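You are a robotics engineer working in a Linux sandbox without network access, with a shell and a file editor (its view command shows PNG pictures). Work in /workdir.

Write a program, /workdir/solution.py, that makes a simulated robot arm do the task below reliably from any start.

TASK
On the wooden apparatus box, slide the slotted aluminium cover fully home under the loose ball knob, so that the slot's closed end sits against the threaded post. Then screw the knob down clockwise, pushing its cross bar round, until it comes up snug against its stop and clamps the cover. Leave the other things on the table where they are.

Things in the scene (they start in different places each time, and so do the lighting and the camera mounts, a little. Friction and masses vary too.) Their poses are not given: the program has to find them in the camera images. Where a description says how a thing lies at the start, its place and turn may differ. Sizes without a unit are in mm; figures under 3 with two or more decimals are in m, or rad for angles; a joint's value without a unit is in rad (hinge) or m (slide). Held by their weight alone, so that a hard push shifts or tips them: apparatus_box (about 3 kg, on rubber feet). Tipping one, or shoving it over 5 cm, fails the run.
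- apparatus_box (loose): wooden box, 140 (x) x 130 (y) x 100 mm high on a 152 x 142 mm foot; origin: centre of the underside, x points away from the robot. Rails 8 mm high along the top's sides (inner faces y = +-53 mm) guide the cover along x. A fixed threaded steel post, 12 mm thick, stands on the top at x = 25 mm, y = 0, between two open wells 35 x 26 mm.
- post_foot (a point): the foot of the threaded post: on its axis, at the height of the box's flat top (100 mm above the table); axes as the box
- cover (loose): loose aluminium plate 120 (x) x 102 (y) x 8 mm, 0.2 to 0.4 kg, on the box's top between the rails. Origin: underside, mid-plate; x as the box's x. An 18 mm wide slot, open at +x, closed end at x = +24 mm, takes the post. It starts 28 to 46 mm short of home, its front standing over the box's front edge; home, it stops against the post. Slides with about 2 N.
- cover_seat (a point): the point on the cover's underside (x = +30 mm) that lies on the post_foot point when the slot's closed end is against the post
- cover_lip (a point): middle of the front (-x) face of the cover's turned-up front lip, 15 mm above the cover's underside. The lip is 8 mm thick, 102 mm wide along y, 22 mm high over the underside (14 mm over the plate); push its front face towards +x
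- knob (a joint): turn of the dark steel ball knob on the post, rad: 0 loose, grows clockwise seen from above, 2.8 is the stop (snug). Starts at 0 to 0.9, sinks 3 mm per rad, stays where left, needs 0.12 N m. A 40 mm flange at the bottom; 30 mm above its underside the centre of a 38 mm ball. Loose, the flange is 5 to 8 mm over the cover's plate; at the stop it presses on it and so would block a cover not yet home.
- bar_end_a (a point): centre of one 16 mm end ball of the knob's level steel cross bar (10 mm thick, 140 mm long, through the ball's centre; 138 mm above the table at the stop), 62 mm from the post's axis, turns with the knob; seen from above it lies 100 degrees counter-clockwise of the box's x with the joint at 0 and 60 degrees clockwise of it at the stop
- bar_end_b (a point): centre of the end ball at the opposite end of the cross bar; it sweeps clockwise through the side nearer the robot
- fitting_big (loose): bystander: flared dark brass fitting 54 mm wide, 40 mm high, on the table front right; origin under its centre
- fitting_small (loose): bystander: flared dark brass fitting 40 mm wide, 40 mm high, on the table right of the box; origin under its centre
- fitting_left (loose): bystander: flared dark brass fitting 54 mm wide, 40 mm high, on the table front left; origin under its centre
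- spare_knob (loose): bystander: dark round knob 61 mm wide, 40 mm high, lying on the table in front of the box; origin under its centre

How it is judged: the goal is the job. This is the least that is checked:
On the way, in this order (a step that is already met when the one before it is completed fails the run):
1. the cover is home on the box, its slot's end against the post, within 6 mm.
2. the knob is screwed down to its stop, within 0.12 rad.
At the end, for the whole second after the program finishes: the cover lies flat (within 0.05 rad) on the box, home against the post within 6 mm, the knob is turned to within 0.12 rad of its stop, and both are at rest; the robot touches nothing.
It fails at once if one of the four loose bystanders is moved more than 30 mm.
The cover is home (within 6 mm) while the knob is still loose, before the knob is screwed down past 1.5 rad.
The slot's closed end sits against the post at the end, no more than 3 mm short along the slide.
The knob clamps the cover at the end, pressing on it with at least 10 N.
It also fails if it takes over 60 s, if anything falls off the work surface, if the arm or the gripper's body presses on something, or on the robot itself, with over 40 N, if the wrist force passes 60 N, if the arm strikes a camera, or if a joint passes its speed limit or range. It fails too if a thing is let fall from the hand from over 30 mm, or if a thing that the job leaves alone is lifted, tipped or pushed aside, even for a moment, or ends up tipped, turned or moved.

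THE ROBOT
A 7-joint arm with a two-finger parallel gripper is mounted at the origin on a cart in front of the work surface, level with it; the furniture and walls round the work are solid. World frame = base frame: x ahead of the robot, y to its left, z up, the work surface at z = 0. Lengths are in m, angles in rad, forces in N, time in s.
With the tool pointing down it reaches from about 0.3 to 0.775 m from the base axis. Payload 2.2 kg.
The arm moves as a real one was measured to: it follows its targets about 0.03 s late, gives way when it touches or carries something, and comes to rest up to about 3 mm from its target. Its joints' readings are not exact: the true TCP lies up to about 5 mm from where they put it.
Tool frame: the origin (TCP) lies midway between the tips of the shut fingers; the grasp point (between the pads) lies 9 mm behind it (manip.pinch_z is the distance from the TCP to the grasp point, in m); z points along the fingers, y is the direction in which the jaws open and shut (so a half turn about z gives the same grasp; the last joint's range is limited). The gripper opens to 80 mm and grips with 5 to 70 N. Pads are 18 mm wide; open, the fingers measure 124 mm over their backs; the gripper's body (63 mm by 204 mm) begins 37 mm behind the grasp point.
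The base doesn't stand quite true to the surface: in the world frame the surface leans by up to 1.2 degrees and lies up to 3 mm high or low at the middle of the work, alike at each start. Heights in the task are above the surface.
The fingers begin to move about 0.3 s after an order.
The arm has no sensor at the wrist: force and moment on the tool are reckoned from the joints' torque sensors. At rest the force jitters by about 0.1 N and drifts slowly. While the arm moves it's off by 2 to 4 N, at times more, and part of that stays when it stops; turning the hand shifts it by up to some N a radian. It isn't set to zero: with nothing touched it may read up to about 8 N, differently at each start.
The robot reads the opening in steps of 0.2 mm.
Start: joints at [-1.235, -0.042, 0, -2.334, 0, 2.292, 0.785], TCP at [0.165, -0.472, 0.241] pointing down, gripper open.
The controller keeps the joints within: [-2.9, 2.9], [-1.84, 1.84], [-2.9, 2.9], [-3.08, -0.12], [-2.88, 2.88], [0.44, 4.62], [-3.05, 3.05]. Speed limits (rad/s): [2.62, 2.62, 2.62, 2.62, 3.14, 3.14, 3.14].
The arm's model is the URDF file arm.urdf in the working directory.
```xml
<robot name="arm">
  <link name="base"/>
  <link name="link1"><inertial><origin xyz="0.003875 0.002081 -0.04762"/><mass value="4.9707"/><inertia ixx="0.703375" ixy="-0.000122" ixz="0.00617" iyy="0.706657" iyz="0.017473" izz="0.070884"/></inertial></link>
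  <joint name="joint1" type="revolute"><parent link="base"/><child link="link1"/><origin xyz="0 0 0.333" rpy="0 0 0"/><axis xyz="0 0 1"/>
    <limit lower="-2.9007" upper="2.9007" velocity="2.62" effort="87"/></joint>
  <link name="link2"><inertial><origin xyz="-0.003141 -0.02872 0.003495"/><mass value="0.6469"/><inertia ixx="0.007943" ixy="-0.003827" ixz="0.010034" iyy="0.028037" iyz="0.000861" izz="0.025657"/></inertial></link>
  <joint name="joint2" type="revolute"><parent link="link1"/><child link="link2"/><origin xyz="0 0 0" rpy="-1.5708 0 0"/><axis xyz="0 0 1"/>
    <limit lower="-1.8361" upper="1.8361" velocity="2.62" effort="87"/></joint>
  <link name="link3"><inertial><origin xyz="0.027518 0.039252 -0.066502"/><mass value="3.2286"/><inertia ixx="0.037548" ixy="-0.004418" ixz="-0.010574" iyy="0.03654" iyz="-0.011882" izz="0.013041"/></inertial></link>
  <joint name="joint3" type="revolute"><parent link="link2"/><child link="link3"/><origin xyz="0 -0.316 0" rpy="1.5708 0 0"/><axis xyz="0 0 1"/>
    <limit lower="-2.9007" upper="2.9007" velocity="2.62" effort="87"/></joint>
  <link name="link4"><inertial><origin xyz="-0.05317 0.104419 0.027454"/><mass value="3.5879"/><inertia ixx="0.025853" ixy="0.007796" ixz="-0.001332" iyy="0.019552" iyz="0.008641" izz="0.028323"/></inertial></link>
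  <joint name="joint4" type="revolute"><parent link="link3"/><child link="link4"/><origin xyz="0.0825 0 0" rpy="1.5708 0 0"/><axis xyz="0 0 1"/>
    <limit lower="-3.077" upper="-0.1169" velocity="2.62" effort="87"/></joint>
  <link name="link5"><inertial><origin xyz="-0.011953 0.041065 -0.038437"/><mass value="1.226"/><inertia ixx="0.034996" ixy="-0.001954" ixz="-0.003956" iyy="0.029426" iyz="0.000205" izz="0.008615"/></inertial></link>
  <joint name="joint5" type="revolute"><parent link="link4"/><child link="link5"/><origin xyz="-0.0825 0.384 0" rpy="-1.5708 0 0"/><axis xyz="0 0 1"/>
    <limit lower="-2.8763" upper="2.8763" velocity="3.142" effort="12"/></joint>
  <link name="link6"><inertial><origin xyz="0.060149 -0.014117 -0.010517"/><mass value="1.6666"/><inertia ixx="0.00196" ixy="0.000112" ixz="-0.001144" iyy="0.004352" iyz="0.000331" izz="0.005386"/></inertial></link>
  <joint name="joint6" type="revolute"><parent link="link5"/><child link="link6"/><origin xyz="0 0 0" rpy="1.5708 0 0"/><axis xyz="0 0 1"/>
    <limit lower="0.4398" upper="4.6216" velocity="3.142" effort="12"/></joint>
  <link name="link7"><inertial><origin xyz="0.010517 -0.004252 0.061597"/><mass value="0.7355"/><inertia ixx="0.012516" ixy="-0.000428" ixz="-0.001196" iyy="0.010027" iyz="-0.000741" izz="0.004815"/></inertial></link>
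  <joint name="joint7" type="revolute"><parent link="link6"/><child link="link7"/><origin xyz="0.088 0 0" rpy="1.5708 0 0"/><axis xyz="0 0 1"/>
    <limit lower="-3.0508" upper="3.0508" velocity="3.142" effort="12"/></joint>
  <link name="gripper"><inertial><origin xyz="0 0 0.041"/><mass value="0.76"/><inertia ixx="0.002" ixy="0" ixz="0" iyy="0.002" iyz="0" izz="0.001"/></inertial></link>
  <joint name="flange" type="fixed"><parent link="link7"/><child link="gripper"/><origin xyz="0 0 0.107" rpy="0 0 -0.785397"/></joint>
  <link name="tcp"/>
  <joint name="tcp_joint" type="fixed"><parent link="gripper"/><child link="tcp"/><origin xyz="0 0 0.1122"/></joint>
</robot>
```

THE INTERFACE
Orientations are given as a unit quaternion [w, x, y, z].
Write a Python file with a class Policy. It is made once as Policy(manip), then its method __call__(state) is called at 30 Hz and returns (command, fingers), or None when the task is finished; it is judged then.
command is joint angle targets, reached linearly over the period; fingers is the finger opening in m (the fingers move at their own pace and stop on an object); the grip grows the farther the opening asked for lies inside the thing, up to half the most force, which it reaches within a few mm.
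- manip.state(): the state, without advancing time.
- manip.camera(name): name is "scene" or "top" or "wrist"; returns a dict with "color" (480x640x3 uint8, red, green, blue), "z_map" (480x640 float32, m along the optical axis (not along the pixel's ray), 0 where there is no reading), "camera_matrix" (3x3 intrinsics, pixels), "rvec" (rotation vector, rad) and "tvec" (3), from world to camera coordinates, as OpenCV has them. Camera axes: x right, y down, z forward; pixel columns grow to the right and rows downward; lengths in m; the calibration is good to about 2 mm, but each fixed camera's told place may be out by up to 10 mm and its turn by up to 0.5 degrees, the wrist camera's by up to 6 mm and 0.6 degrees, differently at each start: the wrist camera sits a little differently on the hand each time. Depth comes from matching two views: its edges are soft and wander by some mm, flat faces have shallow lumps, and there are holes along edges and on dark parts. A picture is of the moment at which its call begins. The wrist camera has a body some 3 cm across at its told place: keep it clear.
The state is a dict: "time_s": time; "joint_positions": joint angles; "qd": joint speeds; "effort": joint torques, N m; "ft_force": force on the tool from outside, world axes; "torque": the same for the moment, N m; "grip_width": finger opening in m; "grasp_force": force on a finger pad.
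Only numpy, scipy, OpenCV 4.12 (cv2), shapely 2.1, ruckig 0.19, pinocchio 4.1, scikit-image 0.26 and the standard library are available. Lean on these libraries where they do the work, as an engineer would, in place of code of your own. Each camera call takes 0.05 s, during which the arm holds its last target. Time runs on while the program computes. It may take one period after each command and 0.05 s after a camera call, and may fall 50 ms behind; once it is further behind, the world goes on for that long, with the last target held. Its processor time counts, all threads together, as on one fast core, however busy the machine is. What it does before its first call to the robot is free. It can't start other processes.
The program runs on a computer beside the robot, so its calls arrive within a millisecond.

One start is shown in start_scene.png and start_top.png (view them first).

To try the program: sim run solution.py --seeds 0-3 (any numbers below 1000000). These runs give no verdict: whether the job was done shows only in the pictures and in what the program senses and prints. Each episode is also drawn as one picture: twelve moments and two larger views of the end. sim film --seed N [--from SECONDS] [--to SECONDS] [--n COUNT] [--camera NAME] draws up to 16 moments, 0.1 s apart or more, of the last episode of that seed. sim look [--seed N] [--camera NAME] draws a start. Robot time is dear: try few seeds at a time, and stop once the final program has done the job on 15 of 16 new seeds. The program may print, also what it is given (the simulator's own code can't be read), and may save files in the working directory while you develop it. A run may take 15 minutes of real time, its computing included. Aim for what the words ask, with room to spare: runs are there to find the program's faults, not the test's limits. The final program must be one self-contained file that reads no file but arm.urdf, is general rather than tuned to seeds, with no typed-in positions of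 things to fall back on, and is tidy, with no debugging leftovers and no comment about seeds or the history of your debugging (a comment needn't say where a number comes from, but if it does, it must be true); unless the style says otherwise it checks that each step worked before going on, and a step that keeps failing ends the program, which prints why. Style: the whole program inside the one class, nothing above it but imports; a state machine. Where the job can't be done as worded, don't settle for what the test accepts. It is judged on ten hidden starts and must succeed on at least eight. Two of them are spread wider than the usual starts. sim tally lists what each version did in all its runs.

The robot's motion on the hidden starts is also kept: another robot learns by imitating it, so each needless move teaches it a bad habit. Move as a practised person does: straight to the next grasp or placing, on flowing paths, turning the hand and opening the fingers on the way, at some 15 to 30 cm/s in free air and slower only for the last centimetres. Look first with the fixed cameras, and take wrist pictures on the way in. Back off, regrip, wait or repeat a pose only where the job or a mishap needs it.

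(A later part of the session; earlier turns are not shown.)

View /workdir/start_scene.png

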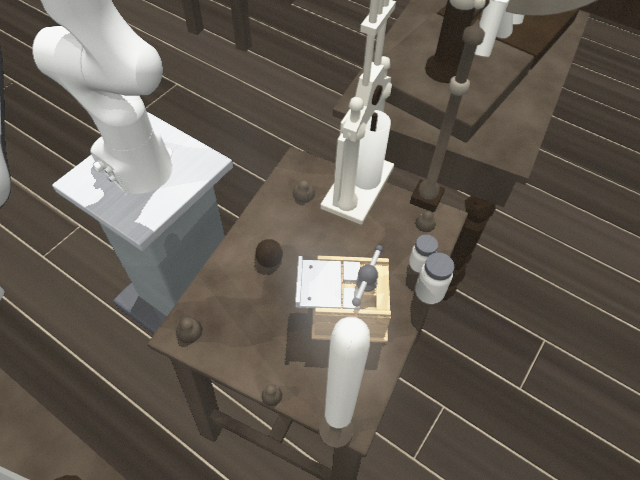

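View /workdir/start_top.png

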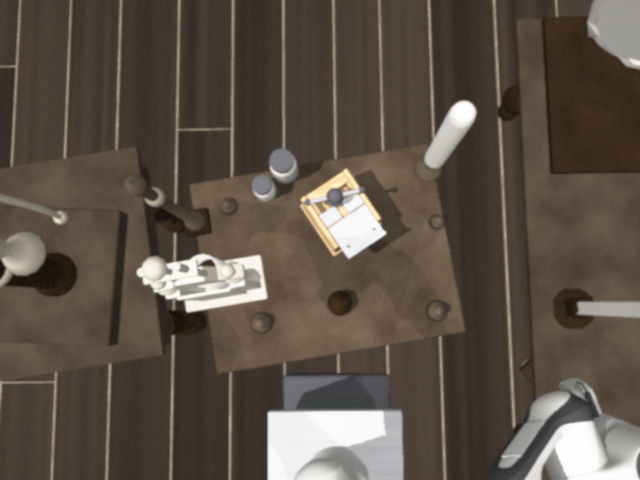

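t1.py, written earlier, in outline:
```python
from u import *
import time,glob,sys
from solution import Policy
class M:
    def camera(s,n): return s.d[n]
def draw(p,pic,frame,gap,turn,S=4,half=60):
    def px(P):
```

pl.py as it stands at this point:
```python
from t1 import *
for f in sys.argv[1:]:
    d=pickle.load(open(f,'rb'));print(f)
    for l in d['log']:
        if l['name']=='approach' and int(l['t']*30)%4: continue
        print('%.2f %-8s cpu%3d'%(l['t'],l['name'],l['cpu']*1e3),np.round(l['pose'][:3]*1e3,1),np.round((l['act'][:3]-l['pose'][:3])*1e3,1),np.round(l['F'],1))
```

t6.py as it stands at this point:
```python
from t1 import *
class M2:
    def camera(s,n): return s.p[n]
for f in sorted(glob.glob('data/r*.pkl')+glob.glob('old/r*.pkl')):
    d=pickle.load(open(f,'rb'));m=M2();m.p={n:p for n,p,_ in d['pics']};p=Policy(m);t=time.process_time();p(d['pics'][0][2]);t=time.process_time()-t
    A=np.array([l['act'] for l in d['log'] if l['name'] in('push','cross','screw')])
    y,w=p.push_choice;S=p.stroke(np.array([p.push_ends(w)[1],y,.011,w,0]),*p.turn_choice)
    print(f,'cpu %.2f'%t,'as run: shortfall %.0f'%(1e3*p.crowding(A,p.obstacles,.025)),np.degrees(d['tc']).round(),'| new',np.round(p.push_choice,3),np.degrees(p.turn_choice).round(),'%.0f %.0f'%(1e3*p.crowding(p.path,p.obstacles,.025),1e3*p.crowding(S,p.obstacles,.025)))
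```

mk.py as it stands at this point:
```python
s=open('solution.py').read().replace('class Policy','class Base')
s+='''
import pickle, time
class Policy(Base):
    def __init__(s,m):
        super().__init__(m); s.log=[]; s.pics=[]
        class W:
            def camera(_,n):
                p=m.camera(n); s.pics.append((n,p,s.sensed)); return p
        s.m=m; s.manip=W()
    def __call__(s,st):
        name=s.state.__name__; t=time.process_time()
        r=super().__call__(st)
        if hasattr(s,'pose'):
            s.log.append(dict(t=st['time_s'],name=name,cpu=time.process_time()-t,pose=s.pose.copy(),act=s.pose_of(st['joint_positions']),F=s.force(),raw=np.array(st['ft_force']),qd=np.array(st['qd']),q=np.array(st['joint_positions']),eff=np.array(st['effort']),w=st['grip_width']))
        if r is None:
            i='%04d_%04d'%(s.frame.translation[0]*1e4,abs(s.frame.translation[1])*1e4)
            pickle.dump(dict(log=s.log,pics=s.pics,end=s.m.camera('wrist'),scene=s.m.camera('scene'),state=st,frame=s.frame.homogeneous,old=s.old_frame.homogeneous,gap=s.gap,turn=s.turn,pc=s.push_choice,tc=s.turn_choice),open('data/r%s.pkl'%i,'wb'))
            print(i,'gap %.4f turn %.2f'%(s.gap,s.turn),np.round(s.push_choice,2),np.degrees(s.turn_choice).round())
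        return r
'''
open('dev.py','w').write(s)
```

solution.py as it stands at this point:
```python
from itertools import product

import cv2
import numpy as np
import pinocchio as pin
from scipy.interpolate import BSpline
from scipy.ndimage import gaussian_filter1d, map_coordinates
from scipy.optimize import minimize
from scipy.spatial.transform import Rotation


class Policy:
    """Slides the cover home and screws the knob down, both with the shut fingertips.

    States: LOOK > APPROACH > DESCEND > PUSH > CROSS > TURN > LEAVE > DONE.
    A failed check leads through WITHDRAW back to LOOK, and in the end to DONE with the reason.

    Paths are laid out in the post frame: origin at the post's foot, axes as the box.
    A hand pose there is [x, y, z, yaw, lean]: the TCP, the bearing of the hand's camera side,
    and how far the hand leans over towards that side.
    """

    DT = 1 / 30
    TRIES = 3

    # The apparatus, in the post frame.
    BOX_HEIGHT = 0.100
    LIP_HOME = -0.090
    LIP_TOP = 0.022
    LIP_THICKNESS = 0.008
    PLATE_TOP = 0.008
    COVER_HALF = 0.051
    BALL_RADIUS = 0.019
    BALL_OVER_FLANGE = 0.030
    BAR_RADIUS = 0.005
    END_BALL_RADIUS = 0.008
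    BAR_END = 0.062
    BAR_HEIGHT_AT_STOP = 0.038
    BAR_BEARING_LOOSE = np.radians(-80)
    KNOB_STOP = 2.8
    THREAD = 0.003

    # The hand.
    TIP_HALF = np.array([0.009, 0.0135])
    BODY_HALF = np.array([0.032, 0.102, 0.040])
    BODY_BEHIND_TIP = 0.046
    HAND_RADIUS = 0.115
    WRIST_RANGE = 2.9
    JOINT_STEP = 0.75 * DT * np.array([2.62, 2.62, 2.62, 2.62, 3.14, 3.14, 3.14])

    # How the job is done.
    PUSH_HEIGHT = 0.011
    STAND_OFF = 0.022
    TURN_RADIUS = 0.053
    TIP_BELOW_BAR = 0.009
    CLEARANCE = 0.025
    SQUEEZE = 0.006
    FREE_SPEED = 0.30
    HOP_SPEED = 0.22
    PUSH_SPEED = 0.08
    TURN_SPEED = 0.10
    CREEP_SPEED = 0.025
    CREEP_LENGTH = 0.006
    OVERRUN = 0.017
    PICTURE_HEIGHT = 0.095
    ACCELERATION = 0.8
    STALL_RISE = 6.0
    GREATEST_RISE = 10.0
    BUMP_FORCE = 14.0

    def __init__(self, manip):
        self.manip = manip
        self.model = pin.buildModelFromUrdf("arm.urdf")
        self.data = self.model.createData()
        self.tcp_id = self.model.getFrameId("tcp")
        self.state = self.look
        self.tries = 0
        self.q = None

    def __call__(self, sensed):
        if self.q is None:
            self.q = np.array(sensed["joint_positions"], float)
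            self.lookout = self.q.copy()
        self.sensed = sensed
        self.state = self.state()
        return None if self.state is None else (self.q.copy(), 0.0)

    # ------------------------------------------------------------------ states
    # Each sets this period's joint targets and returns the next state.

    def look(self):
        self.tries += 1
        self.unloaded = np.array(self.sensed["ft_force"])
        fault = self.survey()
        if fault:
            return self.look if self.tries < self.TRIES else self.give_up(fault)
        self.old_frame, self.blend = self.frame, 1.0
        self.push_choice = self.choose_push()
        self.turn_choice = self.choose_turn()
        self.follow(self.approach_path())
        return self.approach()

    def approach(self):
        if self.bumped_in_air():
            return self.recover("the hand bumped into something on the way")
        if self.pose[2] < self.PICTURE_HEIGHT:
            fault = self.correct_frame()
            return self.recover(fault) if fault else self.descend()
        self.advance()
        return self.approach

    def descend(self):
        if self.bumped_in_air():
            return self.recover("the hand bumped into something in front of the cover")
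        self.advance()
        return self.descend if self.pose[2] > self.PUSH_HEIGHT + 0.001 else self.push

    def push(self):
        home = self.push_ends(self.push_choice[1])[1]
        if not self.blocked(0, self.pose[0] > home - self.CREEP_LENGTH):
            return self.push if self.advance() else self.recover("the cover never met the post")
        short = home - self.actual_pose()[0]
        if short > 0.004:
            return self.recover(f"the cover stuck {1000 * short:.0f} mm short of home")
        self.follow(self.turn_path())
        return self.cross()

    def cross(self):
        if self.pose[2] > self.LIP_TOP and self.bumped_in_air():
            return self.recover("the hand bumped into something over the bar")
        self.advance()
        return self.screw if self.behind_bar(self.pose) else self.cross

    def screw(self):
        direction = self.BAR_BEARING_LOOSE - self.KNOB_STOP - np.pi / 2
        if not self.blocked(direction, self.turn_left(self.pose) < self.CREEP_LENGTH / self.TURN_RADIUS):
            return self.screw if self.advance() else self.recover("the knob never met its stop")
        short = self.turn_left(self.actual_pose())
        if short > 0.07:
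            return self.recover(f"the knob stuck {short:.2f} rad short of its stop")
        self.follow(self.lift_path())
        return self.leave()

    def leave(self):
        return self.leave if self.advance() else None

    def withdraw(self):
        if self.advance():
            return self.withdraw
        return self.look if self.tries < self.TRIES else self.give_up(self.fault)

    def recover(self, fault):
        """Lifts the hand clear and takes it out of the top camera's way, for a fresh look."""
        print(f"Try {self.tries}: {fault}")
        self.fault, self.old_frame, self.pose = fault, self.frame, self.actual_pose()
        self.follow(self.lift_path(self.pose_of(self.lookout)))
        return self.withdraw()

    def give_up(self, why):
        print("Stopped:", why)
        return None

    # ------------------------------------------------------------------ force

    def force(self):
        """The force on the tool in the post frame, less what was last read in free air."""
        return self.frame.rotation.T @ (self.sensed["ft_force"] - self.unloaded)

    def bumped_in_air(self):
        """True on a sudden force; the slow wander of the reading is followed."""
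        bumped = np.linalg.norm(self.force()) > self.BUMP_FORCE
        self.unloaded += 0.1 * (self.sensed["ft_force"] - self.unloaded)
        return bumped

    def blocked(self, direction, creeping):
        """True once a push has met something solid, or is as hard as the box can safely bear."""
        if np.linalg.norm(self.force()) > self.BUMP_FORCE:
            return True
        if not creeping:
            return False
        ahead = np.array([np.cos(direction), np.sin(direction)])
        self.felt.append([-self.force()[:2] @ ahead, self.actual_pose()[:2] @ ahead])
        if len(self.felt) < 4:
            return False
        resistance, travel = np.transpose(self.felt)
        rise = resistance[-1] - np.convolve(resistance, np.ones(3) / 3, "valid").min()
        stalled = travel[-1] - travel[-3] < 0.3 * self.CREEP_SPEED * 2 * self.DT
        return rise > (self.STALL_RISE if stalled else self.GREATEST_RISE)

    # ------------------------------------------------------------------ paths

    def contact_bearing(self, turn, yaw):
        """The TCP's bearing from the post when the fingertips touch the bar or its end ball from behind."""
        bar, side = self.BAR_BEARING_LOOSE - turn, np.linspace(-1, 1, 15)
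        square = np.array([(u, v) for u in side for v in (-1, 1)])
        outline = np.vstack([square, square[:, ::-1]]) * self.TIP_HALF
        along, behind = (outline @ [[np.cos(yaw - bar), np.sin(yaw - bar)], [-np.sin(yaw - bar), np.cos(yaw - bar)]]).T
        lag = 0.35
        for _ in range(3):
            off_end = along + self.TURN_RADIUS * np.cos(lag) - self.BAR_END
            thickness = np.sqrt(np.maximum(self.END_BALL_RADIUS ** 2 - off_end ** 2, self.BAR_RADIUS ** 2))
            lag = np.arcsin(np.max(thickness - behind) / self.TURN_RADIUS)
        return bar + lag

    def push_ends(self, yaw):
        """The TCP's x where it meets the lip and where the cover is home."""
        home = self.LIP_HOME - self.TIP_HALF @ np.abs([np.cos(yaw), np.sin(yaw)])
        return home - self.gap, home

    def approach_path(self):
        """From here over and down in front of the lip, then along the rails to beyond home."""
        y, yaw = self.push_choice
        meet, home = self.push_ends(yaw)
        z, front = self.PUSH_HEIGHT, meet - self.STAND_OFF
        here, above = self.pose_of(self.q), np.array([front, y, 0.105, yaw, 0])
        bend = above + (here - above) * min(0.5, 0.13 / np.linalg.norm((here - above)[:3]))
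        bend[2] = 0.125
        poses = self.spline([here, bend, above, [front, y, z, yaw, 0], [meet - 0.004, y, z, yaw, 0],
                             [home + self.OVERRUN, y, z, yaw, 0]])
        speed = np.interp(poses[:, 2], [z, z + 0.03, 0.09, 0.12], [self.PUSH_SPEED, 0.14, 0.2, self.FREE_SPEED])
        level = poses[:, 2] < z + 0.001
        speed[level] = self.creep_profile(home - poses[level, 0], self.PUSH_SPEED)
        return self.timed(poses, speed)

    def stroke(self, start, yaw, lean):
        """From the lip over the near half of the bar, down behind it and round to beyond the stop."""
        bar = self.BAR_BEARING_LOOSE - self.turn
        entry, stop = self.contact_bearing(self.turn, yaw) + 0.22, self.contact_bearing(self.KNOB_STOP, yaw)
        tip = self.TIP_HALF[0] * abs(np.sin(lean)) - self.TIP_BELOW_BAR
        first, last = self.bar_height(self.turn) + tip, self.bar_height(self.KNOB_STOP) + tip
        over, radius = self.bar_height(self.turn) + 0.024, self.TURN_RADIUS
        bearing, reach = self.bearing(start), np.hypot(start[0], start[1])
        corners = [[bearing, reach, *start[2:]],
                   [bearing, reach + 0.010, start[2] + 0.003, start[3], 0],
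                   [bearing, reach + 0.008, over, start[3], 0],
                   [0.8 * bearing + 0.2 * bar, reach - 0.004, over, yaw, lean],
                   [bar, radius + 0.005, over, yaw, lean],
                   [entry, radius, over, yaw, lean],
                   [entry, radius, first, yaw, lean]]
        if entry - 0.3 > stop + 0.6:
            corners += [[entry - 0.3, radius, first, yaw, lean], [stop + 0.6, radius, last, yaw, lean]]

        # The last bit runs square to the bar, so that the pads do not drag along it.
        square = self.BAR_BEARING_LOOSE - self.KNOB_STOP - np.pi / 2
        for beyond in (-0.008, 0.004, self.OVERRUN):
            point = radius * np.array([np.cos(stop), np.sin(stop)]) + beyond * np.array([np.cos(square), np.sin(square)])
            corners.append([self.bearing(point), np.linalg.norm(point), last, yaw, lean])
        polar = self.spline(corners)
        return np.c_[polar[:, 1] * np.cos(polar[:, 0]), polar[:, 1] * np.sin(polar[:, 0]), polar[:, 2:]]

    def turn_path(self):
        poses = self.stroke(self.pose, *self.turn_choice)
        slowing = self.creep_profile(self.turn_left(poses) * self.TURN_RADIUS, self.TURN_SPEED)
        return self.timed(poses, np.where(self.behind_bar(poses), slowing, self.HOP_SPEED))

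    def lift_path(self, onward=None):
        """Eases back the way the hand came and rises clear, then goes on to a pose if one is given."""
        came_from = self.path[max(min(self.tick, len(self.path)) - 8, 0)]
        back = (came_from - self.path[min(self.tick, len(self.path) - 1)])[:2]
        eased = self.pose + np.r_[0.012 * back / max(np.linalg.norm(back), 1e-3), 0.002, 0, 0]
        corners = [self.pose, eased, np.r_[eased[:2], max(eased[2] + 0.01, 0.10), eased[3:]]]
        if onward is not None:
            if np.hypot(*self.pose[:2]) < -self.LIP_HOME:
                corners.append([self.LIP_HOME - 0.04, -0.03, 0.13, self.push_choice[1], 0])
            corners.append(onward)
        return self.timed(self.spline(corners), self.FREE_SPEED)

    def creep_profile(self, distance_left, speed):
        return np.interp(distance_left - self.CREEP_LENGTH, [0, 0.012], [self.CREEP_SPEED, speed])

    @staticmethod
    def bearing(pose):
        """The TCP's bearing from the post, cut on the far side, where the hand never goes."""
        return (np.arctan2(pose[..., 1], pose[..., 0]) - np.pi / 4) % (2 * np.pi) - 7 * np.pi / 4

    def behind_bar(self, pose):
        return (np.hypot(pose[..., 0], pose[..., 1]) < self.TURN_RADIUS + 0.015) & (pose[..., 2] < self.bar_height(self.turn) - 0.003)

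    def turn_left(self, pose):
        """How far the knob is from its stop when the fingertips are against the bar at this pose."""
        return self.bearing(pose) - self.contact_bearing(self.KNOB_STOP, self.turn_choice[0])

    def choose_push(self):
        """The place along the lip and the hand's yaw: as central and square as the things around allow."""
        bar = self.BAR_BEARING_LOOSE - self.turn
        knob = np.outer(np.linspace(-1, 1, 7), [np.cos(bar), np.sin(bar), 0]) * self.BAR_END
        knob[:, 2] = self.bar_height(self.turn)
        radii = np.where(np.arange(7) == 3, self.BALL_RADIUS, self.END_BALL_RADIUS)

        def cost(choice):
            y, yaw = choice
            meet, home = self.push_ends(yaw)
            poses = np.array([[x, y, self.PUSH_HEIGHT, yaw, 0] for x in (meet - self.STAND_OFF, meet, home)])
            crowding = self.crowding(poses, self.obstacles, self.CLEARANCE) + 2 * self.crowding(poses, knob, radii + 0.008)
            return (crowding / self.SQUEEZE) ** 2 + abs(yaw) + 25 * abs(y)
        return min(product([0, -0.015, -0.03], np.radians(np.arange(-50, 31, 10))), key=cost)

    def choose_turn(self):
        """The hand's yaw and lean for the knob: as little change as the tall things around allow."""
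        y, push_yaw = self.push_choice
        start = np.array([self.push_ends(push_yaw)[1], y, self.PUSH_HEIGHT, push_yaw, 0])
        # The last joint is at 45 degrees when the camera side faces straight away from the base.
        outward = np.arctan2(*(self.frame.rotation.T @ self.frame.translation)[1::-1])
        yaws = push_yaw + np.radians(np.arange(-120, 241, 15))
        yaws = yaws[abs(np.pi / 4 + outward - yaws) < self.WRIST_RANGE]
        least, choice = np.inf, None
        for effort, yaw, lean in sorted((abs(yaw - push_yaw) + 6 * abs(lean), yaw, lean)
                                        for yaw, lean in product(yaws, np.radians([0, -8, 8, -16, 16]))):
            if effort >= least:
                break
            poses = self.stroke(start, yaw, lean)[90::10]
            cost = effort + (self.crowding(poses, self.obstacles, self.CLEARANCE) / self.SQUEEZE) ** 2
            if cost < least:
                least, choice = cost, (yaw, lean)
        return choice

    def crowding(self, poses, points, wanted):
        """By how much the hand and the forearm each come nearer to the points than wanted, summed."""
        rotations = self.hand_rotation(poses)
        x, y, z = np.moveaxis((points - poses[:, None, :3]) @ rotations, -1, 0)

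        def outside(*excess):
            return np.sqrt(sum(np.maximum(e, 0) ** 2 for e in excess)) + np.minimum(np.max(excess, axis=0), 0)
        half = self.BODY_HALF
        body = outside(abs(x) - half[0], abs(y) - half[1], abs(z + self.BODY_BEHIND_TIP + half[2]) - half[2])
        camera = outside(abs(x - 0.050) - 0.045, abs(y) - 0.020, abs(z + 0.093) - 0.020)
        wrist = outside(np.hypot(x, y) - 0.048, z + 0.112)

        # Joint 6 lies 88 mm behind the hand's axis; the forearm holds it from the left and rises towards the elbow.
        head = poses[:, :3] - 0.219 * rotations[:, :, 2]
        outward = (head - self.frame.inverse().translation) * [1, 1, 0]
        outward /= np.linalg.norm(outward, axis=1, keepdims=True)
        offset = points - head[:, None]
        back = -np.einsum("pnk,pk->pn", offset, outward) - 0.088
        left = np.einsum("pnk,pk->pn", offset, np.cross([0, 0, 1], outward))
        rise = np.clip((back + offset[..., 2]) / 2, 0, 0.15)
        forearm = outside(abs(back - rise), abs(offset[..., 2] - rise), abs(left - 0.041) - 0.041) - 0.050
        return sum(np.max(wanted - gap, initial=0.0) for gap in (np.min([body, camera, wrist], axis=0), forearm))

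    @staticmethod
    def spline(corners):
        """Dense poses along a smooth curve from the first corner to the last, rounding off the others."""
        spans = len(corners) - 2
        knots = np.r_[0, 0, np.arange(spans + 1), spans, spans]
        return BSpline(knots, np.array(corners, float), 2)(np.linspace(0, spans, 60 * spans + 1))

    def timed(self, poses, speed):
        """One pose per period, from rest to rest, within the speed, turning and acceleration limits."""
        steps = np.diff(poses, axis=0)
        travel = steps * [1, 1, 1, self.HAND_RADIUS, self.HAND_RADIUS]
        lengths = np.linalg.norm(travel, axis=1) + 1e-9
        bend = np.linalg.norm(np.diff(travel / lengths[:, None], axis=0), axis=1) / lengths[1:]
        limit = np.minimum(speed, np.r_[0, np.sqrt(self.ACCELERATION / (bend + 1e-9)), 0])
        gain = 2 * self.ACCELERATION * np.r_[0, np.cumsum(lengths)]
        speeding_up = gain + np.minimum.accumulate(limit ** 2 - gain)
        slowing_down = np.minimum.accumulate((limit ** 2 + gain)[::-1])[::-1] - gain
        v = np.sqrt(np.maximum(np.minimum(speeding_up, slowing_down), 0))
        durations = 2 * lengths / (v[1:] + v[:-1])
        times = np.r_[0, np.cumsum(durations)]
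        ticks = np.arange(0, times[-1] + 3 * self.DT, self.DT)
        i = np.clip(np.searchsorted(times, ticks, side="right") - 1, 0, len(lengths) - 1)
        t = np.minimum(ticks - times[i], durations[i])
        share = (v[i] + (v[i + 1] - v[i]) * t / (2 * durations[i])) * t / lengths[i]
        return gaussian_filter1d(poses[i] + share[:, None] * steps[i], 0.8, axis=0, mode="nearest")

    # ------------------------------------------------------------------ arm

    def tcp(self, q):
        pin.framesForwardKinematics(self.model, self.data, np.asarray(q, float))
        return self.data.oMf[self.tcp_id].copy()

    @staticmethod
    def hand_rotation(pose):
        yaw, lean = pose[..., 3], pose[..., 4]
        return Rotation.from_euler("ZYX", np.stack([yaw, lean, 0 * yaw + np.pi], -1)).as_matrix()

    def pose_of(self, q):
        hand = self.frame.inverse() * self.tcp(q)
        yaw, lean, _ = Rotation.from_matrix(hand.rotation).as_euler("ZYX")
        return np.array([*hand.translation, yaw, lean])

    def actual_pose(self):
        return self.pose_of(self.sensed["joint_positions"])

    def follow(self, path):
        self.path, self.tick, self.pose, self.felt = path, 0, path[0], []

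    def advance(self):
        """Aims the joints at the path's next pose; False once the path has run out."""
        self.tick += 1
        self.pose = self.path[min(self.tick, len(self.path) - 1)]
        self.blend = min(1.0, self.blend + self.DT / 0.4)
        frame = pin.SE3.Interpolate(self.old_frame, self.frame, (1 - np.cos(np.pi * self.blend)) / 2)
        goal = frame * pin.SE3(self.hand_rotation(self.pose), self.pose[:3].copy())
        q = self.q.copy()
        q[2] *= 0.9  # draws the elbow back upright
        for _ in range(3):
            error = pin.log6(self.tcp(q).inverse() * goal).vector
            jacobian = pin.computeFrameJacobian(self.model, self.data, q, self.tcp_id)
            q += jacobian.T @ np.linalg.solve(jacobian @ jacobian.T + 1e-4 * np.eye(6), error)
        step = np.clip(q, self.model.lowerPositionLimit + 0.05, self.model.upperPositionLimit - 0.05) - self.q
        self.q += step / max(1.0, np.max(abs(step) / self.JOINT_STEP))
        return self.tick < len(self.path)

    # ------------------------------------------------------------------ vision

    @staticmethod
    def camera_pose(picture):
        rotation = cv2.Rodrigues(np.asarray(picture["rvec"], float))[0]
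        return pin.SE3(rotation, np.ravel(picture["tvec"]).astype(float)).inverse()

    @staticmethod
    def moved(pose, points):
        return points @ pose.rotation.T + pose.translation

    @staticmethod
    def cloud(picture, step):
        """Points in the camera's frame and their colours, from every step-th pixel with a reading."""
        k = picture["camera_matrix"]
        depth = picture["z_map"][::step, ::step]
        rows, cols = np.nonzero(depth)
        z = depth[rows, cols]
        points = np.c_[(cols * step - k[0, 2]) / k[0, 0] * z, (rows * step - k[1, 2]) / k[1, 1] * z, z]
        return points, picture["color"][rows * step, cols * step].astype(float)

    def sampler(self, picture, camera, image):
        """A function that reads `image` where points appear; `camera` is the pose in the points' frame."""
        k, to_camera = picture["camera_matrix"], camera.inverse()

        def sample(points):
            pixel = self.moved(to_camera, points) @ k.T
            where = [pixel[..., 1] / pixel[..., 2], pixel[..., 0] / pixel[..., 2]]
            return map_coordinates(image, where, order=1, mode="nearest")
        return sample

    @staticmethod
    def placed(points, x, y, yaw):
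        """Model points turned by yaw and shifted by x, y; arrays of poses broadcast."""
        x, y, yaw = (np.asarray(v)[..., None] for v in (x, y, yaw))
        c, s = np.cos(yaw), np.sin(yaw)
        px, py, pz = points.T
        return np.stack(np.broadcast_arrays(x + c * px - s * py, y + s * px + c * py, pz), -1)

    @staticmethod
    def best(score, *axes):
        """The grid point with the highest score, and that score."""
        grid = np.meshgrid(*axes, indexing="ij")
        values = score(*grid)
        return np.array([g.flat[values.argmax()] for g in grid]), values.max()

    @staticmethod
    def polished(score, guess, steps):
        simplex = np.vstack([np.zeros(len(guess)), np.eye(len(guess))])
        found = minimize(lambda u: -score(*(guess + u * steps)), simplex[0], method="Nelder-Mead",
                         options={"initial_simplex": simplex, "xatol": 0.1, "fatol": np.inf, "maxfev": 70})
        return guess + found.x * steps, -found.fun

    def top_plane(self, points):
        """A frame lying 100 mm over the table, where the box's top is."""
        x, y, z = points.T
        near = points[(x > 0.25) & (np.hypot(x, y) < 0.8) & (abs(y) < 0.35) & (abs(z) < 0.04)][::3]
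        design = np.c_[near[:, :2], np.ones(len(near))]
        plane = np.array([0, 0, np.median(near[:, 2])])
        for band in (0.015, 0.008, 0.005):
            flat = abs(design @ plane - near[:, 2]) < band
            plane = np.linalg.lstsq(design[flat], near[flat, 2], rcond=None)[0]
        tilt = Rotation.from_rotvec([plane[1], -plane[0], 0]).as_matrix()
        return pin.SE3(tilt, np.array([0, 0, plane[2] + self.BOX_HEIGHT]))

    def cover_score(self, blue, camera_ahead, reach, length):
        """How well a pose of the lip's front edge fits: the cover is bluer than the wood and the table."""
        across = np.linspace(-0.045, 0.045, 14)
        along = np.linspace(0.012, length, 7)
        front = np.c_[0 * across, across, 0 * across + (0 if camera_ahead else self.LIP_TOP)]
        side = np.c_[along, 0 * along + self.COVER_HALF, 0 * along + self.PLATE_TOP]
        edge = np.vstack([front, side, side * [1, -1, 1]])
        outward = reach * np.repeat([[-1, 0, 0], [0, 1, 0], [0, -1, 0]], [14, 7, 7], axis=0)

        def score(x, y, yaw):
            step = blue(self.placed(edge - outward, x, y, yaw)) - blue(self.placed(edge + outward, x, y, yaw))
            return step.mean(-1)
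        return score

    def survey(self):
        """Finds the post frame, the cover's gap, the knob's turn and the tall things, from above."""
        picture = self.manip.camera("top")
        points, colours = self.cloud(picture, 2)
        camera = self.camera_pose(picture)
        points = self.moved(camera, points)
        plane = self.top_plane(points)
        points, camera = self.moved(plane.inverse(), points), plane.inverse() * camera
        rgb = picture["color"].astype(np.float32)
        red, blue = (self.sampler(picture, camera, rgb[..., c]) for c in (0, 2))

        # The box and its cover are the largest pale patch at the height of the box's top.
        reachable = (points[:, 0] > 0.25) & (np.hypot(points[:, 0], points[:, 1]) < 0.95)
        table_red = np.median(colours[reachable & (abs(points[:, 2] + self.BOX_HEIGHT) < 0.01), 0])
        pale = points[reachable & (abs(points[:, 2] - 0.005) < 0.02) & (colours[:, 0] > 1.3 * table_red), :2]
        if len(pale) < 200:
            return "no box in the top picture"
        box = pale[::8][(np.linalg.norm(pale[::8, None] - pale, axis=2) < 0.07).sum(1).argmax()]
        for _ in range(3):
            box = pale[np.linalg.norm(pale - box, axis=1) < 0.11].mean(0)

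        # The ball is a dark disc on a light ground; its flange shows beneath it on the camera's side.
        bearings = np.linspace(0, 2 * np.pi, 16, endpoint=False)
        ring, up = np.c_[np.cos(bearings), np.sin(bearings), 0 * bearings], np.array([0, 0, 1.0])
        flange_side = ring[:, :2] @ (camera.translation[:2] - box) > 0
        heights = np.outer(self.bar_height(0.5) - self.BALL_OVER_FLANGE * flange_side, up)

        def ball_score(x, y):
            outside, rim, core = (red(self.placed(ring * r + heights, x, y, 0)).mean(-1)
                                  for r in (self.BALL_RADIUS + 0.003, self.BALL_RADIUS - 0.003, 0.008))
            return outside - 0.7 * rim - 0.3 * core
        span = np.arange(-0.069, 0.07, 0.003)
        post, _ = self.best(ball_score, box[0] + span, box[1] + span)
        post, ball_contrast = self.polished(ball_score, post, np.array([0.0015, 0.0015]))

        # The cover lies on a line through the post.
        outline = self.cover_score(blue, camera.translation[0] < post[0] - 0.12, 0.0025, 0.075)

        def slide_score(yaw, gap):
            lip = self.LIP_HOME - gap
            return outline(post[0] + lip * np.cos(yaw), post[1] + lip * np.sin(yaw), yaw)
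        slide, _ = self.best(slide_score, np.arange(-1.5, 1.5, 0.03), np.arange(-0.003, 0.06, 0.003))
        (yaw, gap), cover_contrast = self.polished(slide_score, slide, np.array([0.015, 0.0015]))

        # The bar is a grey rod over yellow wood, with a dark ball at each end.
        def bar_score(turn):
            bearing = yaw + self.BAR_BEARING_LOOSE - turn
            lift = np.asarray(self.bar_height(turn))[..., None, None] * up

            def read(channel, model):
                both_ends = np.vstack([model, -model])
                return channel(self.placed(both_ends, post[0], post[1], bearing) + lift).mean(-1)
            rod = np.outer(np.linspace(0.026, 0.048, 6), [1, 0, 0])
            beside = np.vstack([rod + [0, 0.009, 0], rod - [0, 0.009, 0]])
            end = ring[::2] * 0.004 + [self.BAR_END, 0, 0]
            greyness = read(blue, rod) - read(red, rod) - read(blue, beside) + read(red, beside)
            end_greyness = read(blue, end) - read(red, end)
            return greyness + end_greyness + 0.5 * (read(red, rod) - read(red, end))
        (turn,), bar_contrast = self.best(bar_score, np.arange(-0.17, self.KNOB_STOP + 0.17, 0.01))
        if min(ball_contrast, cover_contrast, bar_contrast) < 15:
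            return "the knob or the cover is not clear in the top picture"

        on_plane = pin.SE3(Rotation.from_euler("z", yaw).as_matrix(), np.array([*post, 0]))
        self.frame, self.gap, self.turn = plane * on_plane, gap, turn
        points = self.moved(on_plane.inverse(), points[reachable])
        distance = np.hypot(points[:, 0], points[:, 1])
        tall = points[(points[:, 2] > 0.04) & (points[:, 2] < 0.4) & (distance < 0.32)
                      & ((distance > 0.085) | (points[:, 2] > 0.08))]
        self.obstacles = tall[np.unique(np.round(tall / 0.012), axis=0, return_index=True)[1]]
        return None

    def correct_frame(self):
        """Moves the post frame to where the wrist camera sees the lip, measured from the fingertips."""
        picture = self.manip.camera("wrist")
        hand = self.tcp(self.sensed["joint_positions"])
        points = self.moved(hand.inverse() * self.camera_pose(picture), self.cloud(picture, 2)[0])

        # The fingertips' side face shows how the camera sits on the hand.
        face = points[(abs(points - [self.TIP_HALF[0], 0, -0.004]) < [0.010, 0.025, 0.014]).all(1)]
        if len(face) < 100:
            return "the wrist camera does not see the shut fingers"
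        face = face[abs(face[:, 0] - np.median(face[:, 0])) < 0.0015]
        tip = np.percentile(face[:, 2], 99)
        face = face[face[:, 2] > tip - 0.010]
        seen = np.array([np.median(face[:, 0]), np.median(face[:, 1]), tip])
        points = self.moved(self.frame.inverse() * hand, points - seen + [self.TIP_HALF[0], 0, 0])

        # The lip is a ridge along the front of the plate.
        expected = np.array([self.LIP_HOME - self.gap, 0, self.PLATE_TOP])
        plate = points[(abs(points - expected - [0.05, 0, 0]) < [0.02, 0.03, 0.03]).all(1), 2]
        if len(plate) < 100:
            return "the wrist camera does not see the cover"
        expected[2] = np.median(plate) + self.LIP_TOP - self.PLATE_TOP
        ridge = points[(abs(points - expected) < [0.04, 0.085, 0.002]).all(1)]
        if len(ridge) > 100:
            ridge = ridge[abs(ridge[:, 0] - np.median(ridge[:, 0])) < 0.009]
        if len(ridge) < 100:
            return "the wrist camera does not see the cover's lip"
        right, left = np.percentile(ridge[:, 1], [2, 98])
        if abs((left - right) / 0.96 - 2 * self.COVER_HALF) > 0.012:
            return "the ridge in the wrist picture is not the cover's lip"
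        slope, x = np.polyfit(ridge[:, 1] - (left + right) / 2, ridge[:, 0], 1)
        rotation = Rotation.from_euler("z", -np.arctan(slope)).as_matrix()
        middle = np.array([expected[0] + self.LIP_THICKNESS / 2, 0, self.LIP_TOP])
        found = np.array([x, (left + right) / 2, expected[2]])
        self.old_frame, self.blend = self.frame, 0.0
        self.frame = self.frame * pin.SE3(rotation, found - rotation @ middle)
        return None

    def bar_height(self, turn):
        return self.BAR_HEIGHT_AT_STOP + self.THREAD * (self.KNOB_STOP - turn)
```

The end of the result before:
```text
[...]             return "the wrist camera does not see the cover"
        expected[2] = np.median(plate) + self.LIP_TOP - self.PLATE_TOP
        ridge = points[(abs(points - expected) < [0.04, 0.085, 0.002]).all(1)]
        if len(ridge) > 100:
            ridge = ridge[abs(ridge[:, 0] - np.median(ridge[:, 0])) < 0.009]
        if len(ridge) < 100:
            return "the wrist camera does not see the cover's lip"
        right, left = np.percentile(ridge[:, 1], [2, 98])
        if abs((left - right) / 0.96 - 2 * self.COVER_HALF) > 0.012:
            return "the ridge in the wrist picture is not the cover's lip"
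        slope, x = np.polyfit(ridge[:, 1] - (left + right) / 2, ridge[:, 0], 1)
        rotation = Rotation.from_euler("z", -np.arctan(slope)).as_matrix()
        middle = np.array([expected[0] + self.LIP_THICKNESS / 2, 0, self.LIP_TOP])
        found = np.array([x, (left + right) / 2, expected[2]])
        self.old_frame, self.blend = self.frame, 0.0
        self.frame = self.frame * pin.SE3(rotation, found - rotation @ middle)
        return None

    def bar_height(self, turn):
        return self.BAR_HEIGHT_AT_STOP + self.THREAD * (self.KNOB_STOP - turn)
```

```bash
cd /workdir; cp solution.py prev.py; python3 - <<'E'
s=open('solution.py').read()
def rep(a,b):
    global s
    assert s.count(a)==1,a
    s=s.replace(a,b)
def between(a,b,new):
    global s
    i=s.index(a);j=s.index(b,i) if b else len(s);s=s[:i]+new+s[j:]
between("    States: LOOK","    Paths are laid",'''    States: look > approach > descend > push > cross > screw > leave.
    A failed check leads through withdraw back to look; after TRIES tries the program stops and says why.

''')
between("    BAR_HEIGHT_AT_STOP","    def __init__",'''    BAR_HEIGHT_AT_STOP = 0.038
    BAR_BEARING_LOOSE = np.radians(-80)  # of the end that sweeps past the robot's side
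    KNOB_STOP = 2.8
    THREAD = 0.003
    LAST_PUSH_BEARING = BAR_BEARING_LOOSE - KNOB_STOP - np.pi / 2  # square to the bar at its stop

    # The hand.
    TIP_HALF = np.array([0.009, 0.0135])  # half sizes of the shut fingertips
    BODY_HALF = np.array([0.032, 0.102, 0.040])
    BODY_BEHIND_TIP = 0.046
    HAND_RADIUS = 0.115  # converts turning of the hand into distance when a path is timed
    WRIST_RANGE = 2.9
    JOINT_STEP = 0.75 * DT * np.array([2.62, 2.62, 2.62, 2.62, 3.14, 3.14, 3.14])

    # Where the fingertips go.
    PICTURE_HEIGHT = 0.095
    PUSH_HEIGHT = 0.011
    STAND_OFF = 0.022
    TURN_RADIUS = 0.053
    TIP_BELOW_BAR = 0.009
    CREEP_LENGTH = 0.006
    OVERRUN = 0.017  # how far a path runs on past the expected stop
    CLEARANCE = 0.025
    SQUEEZE = 0.006  # the loss of clearance that weighs as much as a radian of turning

    # Speeds.
    FREE_SPEED = 0.30
    HOP_SPEED = 0.22
    PUSH_SPEED = 0.08
    TURN_SPEED = 0.10
    CREEP_SPEED = 0.025
    ACCELERATION = 0.8

    # Forces: the rise over the drag that ends a push, stalled or not, and the limit on the whole force.
    STALL_RISE = 6.0
    GREATEST_RISE = 10.0
    BUMP_FORCE = 14.0

''')
rep('''        direction = self.BAR_BEARING_LOOSE - self.KNOB_STOP - np.pi / 2
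        if not self.blocked(direction, self.turn_left(self.pose) < self.CREEP_LENGTH / self.TURN_RADIUS):''','''        creeping = self.turn_left(self.pose) * self.TURN_RADIUS < self.CREEP_LENGTH
        if not self.blocked(self.LAST_PUSH_BEARING, creeping):''')
rep("        ahead = np.array([np.cos(direction), np.sin(direction)])\n","        ahead = self.unit(direction)\n")
rep("        self.fault, self.old_frame, self.pose = fault, self.frame, self.actual_pose()\n","        self.fault, self.old_frame = fault, self.frame\n        self.pose = np.r_[self.actual_pose()[:3], self.pose[3:]]\n")
rep('''        square = self.BAR_BEARING_LOOSE - self.KNOB_STOP - np.pi / 2
''','')
rep("radius * np.array([np.cos(stop), np.sin(stop)]) + beyond * np.array([np.cos(square), np.sin(square)])","radius * self.unit(stop) + beyond * self.unit(self.LAST_PUSH_BEARING)")
rep("(outline @ [[np.cos(yaw - bar), np.sin(yaw - bar)], [-np.sin(yaw - bar), np.cos(yaw - bar)]]).T","outline @ self.unit(bar - yaw), outline @ self.unit(bar - yaw + np.pi / 2)")
rep("np.abs([np.cos(yaw), np.sin(yaw)])","abs(self.unit(yaw))")
rep("[np.cos(bar), np.sin(bar), 0]","[*self.unit(bar), 0]")
rep("    def contact_bearing(",'''    @staticmethod
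    def unit(bearing):
        return np.array([np.cos(bearing), np.sin(bearing)])

    def bar_height(self, turn):
        return self.BAR_HEIGHT_AT_STOP + self.THREAD * (self.KNOB_STOP - turn)

    def contact_bearing(''')
s=s[:s.rindex("\n    def bar_height")]
rep("        return (np.hypot(pose[..., 0], pose[..., 1]) < self.TURN_RADIUS + 0.015) & (pose[..., 2] < self.bar_height(self.turn) - 0.003)",'''        inside = np.hypot(pose[..., 0], pose[..., 1]) < self.TURN_RADIUS + 0.015
        return inside & (pose[..., 2] < self.bar_height(self.turn) - 0.003)''')
rep("            crowding = self.crowding(poses, self.obstacles, self.CLEARANCE) + 2 * self.crowding(poses, knob, radii + 0.008)\n","            crowding = self.crowding(poses, self.obstacles, self.CLEARANCE)\n            crowding += 2 * self.crowding(poses, knob, radii + 0.008)\n")
rep("    def choose_push(self):","    # ------------------------------------------------------------------ clearance\n\n    def choose_push(self):")
rep("    @staticmethod\n    def spline","    # ------------------------------------------------------------------ timing\n\n    @staticmethod\n    def spline")
rep("    def polished(score, guess, steps):\n",'    def polished(score, guess, steps):\n        """The highest score near a guess: where it is, and the score."""\n')
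between("    def cover_score","    def correct_frame",'''    def find_box(self, points, colours):
        """The middle of the largest pale patch at the height of the box's top, or None."""
        table_red = np.median(colours[abs(points[:, 2] + self.BOX_HEIGHT) < 0.01, 0])
        pale = points[(abs(points[:, 2] - 0.005) < 0.02) & (colours[:, 0] > 1.3 * table_red), :2]
        if len(pale) < 200:
            return None
        box = pale[::8][(np.linalg.norm(pale[::8, None] - pale, axis=2) < 0.07).sum(1).argmax()]
        for _ in range(3):
            box = pale[np.linalg.norm(pale - box, axis=1) < 0.11].mean(0)
        return box

    def ring(self, count):
        return np.c_[self.unit(np.linspace(0, 2 * np.pi, count, endpoint=False)).T, np.zeros(count)]

    def find_post(self, red, eye, box):
        """The ball is a dark disc on a light ground; its flange shows beneath it on the camera's side."""
        ring = self.ring(16)
        flange_side = ring[:, :2] @ (eye[:2] - box) > 0
        heights = np.outer(self.bar_height(0.5) - self.BALL_OVER_FLANGE * flange_side, [0, 0, 1])

        def score(x, y):
            outside, rim, core = (red(self.placed(ring * r + heights, x, y, 0)).mean(-1)
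                                  for r in (self.BALL_RADIUS + 0.003, self.BALL_RADIUS - 0.003, 0.008))
            return outside - 0.7 * rim - 0.3 * core
        span = np.arange(-0.069, 0.07, 0.003)
        guess, _ = self.best(score, box[0] + span, box[1] + span)
        return self.polished(score, guess, np.array([0.0015, 0.0015]))

    def find_cover(self, blue, eye, post):
        """The cover's yaw and gap: it lies on a line through the post and is bluer than wood and table."""
        across, along = np.linspace(-0.045, 0.045, 14), np.linspace(0.012, 0.075, 7)
        front_face_shows = eye[0] < post[0] + self.LIP_HOME
        front = np.c_[np.zeros(14), across, np.full(14, 0 if front_face_shows else self.LIP_TOP)]
        side = np.c_[along, np.full(7, self.COVER_HALF), np.full(7, self.PLATE_TOP)]
        edge = np.vstack([front, side, side * [1, -1, 1]])
        outward = 0.0025 * np.repeat([[-1, 0, 0], [0, 1, 0], [0, -1, 0]], [14, 7, 7], axis=0)

        def score(yaw, gap):
            lip = self.LIP_HOME - gap
            pose = post[0] + lip * np.cos(yaw), post[1] + lip * np.sin(yaw), yaw
            return (blue(self.placed(edge - outward, *pose)) - blue(self.placed(edge + outward, *pose))).mean(-1)
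        guess, _ = self.best(score, np.arange(-1.5, 1.5, 0.03), np.arange(-0.003, 0.07, 0.003))
        return self.polished(score, guess, np.array([0.015, 0.0015]))

    def find_turn(self, red, blue, post, yaw):
        """The knob's turn: its bar is a grey rod over yellow wood, with a dark ball at each end."""
        rod = np.outer(np.linspace(0.026, 0.048, 6), [1, 0, 0])
        beside = np.vstack([rod + [0, 0.009, 0], rod - [0, 0.009, 0]])
        end = 0.004 * self.ring(8) + [self.BAR_END, 0, 0]

        def score(turn):
            def read(channel, half):
                points = self.placed(np.vstack([half, -half]), *post, yaw + self.BAR_BEARING_LOOSE - turn)
                points[..., 2] = self.bar_height(turn)[:, None]
                return channel(points).mean(-1)

            def greyness(half):
                return read(blue, half) - read(red, half)
            return greyness(rod) - greyness(beside) + greyness(end) + 0.5 * (read(red, rod) - read(red, end))
        return self.best(score, np.arange(-0.17, self.KNOB_STOP + 0.17, 0.01))

    def survey(self):
        """Finds the post frame, the cover's gap, the knob's turn and the tall things; returns a fault or None."""
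        picture = self.manip.camera("top")
        points, colours = self.cloud(picture, 2)
        camera = self.camera_pose(picture)
        points = self.moved(camera, points)
        plane = self.top_plane(points)
        in_reach = (points[:, 0] > 0.25) & (np.hypot(points[:, 0], points[:, 1]) < 0.95)
        points, camera = self.moved(plane.inverse(), points[in_reach]), plane.inverse() * camera
        box = self.find_box(points, colours[in_reach])
        if box is None:
            return "no box in the top picture"

        red, blue = (self.sampler(picture, camera, picture["color"][..., c].astype(float)) for c in (0, 2))
        post, ball_contrast = self.find_post(red, camera.translation, box)
        (yaw, self.gap), cover_contrast = self.find_cover(blue, camera.translation, post)
        (self.turn,), bar_contrast = self.find_turn(red, blue, post, yaw)
        if min(ball_contrast, cover_contrast, bar_contrast) < 15:
            return "the knob or the cover is not clear in the top picture"

        on_plane = pin.SE3(Rotation.from_euler("z", yaw).as_matrix(), np.array([*post, 0]))
        self.frame = plane * on_plane
        points = self.moved(on_plane.inverse(), points)
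        distance, height = np.hypot(points[:, 0], points[:, 1]), points[:, 2]
        knob = (distance < 0.085) & (height < 0.08)
        tall = points[(height > 0.04) & (height < 0.4) & (distance < 0.32) & ~knob]
        self.obstacles = tall[np.unique(np.round(tall / 0.012), axis=0, return_index=True)[1]]
        return None

''')
rep('''measured from the fingertips."""''','''measured from the fingertips.

        Returns a fault or None.
        """''')
rep("np.median(face[:, 1]), tip]","np.percentile(face[:, 1], [5, 95]).mean(), tip]")
open('solution.py','w').write(s)
E
awk 'length>120' solution.py; python3 - <<'E'
from t1 import *
import prev
class M2:
    def camera(s,n): return s.p[n]
for f in sorted(glob.glob('data/r*.pkl')+glob.glob('old/r*.pkl'))[::2]:
    d=pickle.load(open(f,'rb'));m=M2();m.p={n:p for n,p,_ in d['pics']};o=[]
    for C in (prev.Policy,Policy):
        p=C(m);p(d['pics'][0][2]);p.sensed=d['pics'][1][2];p.correct_frame();o.append(np.r_[p.frame.translation,p.gap,p.turn,p.turn_choice,p.contact_bearing(2.8,.3)])
    print(o[1]-o[0])
E
python3 - <<'E'
t=open('mk.py').read()
t=t.replace("        r=super().__call__(st)\n","""        if name=='push': sh=s.push_ends(s.push_choice[1])[1]-s.pose_of(st['joint_positions'])[0]
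        if name=='screw': sh=s.turn_left(s.pose_of(st['joint_positions']))
        r=super().__call__(st)
        if name in('push','screw') and s.state.__name__!=name: print(name,'short %.4f'%sh)
""")
open('mk.py','w').write(t)
E
mv data/r*.pkl old; python3 mk.py; sim run dev.py --seeds 110,25 | grep -v drawn; python3 gt.py data/r*.pkl; for f in data/r*; do python3 pl.py $f | awk '$2=="screw"||$2=="leave"' | grep -B14 -m2 leave | cut -c1-90; echo; done
```

```text
[-0.0001 -0.0001 -0.      0.      0.      0.      0.      0.    ]
[ 0.0001  0.0001 -0.      0.      0.      0.      0.      0.    ]
[0.0002 0.0001 0.     0.     0.     0.     0.     0.    ]
[ 0.0001  0.     -0.      0.      0.      0.      0.      0.    ]
[-0.      0.0001 -0.      0.      0.      0.      0.      0.    ]
[-0.     -0.0001  0.      0.      0.      0.      0.      0.    ]
[-0.0001  0.0003 -0.      0.      0.      0.      0.      0.    ]
seed 110: ran (9.98 s, 0.08 s of it while the program computed)
  peaks (forces smoothed over 0.04 s; joint_speed as a share of its limit): {'wrist_N': 12.56, 'joint_speed': 0.48}
  printed:
    push short -0.0002
    screw short -0.0231
    5751_0398 gap 0.0420 turn 0.37 [ 0.   -0.87] [-50.  16.]
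seed 25: ran (11.04 s, 0.07 s of it while the program computed)
  peaks (forces smoothed over 0.04 s; joint_speed as a share of its limit): {'wrist_N': 11.73, 'joint_speed': 0.6}
  printed:
    push short -0.0018
    screw short -0.0603
    6493_1552 gap 0.0309 turn 0.08 [0. 0.] [165.   8.]
2 run
r5751_0398 turn 2.786 gap -1.3 ball [-2.   6.8] (z-plate 29.5) yaw rails [0.3 0.3] lip -0.4
r6493_1552 turn 2.815 gap 1.0 ball [ 3.2 -5.5] (z-plate 29.6) yaw rails [0.4 1.3] lip -0.3
7.48 screw    cpu  0 [-42.6  32.7  31.5] [-2.7 -3.4 -0.4] [-2.5 -4.4  0.6]
7.52 screw    cpu  1 [-41.9  33.1  31.5] [-2.9 -3.3 -0.5] [-2.9 -4.9  0.6]
7.55 screw    cpu  1 [-41.2  33.6  31.5] [-3.1 -3.3 -0.6] [-3.8 -5.   1.2]
7.58 screw    cpu  0 [-40.5  34.   31.5] [-3.3 -3.5 -0.6] [-4.9 -5.6  2. ]
7.62 screw    cpu  0 [-39.8  34.4  31.5] [-3.6 -3.7 -0.6] [-5.6 -5.9  1.8]
7.65 screw    cpu  0 [-39.1  34.9  31.5] [-4.  -3.9 -0.6] [-6.1 -6.1  2.1]
7.68 screw    cpu  0 [-38.3  35.3  31.5] [-4.3 -4.1 -0.6] [-7.  -6.6  2.2]
7.72 screw    cpu  1 [-37.6  35.8  31.5] [-4.7 -4.3 -0.5] [-7.4 -6.8  2.4]
7.75 screw    cpu  1 [-36.9  36.2  31.5] [-5.  -4.4 -0.5] [-7.6 -7.2  2.1]
7.78 screw    cpu  0 [-36.2  36.6  31.5] [-5.3 -4.5 -0.5] [-8.2 -7.7  2.5]
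7.82 screw    cpu  0 [-35.5  37.   31.5] [-5.6 -4.7 -0.5] [-9.2 -7.9  2.8]
7.85 screw    cpu  1 [-34.8  37.4  31.5] [-6.  -4.8 -0.5] [-9.7 -8.   3.1]
7.88 screw    cpu  1 [-34.   37.8  31.5] [-6.3 -4.9 -0.5] [-10.7  -8.    3.2]
7.92 screw    cpu  1 [-34.6  37.5  31.7] [-5.4 -4.3 -0.7] [-11.4  -8.4   3.6]
7.95 leave    cpu  0 [-35.6  36.9  32.4] [-4.1 -3.6 -1.4] [-11.3  -8.3   3.8]
7.98 leave    cpu  0 [-36.9  36.1  33.9] [-2.8 -2.8 -2.9] [-10.7  -7.8   3.2]

8.51 screw    cpu  1 [-43.   32.   30.3] [-1.4 -3.8 -0. ] [-1.8 -2.1  0.7]
8.54 screw    cpu  1 [-42.3  32.4  30.3] [-1.7 -3.9 -0.1] [-2.1 -2.5  1.3]
8.57 screw    cpu  0 [-41.6  32.9  30.3] [-1.9 -3.9 -0. ] [-3.  -2.4  1.2]
8.61 screw    cpu  0 [-40.9  33.3  30.3] [-2.1 -4.  -0. ] [-3.6 -2.8  1.2]
8.64 screw    cpu  1 [-40.2  33.7  30.3] [-2.3 -4.  -0. ] [-3.8 -3.4  1.7]
8.68 screw    cpu  0 [-39.5  34.2  30.3] [-2.6 -4.  -0. ] [-4.3 -3.3  1.6]
8.71 screw    cpu  0 [-38.8  34.6  30.3] [-2.8 -4.1 -0. ] [-5.  -3.6  1.9]
8.74 screw    cpu  0 [-38.1  35.   30.3] [-3.1 -4.2 -0. ] [-5.3 -4.   2.4]
8.78 screw    cpu  0 [-37.3  35.5  30.3] [-3.3 -4.2 -0. ] [-5.7 -4.3  2.4]
8.81 screw    cpu  1 [-36.6  35.9  30.3] [-3.5 -4.3 -0. ] [-6.1 -4.4  2.7]
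8.84 screw    cpu  0 [-35.9  36.3  30.3] [-3.8 -4.4 -0. ] [-6.4 -4.1  2.4]
8.88 screw    cpu  0 [-35.2  36.7  30.3] [-4.  -4.4 -0. ] [-6.5 -4.4  2.7]
8.91 screw    cpu  0 [-34.4  37.1  30.3] [-4.2 -4.5  0. ] [-6.5 -4.9  2.6]
8.94 screw    cpu  1 [-35.   36.8  30.5] [-3.3 -3.8 -0.3] [-9.2 -5.9  4.8]
8.97 leave    cpu  0 [-36.   36.2  31.2] [-2.3 -3.2 -1. ] [-8.8 -6.   4.7]
9.01 leave    cpu  0 [-37.3  35.4  32.7] [-1.1 -2.5 -2.4] [-7.4 -5.2  3.4]
```

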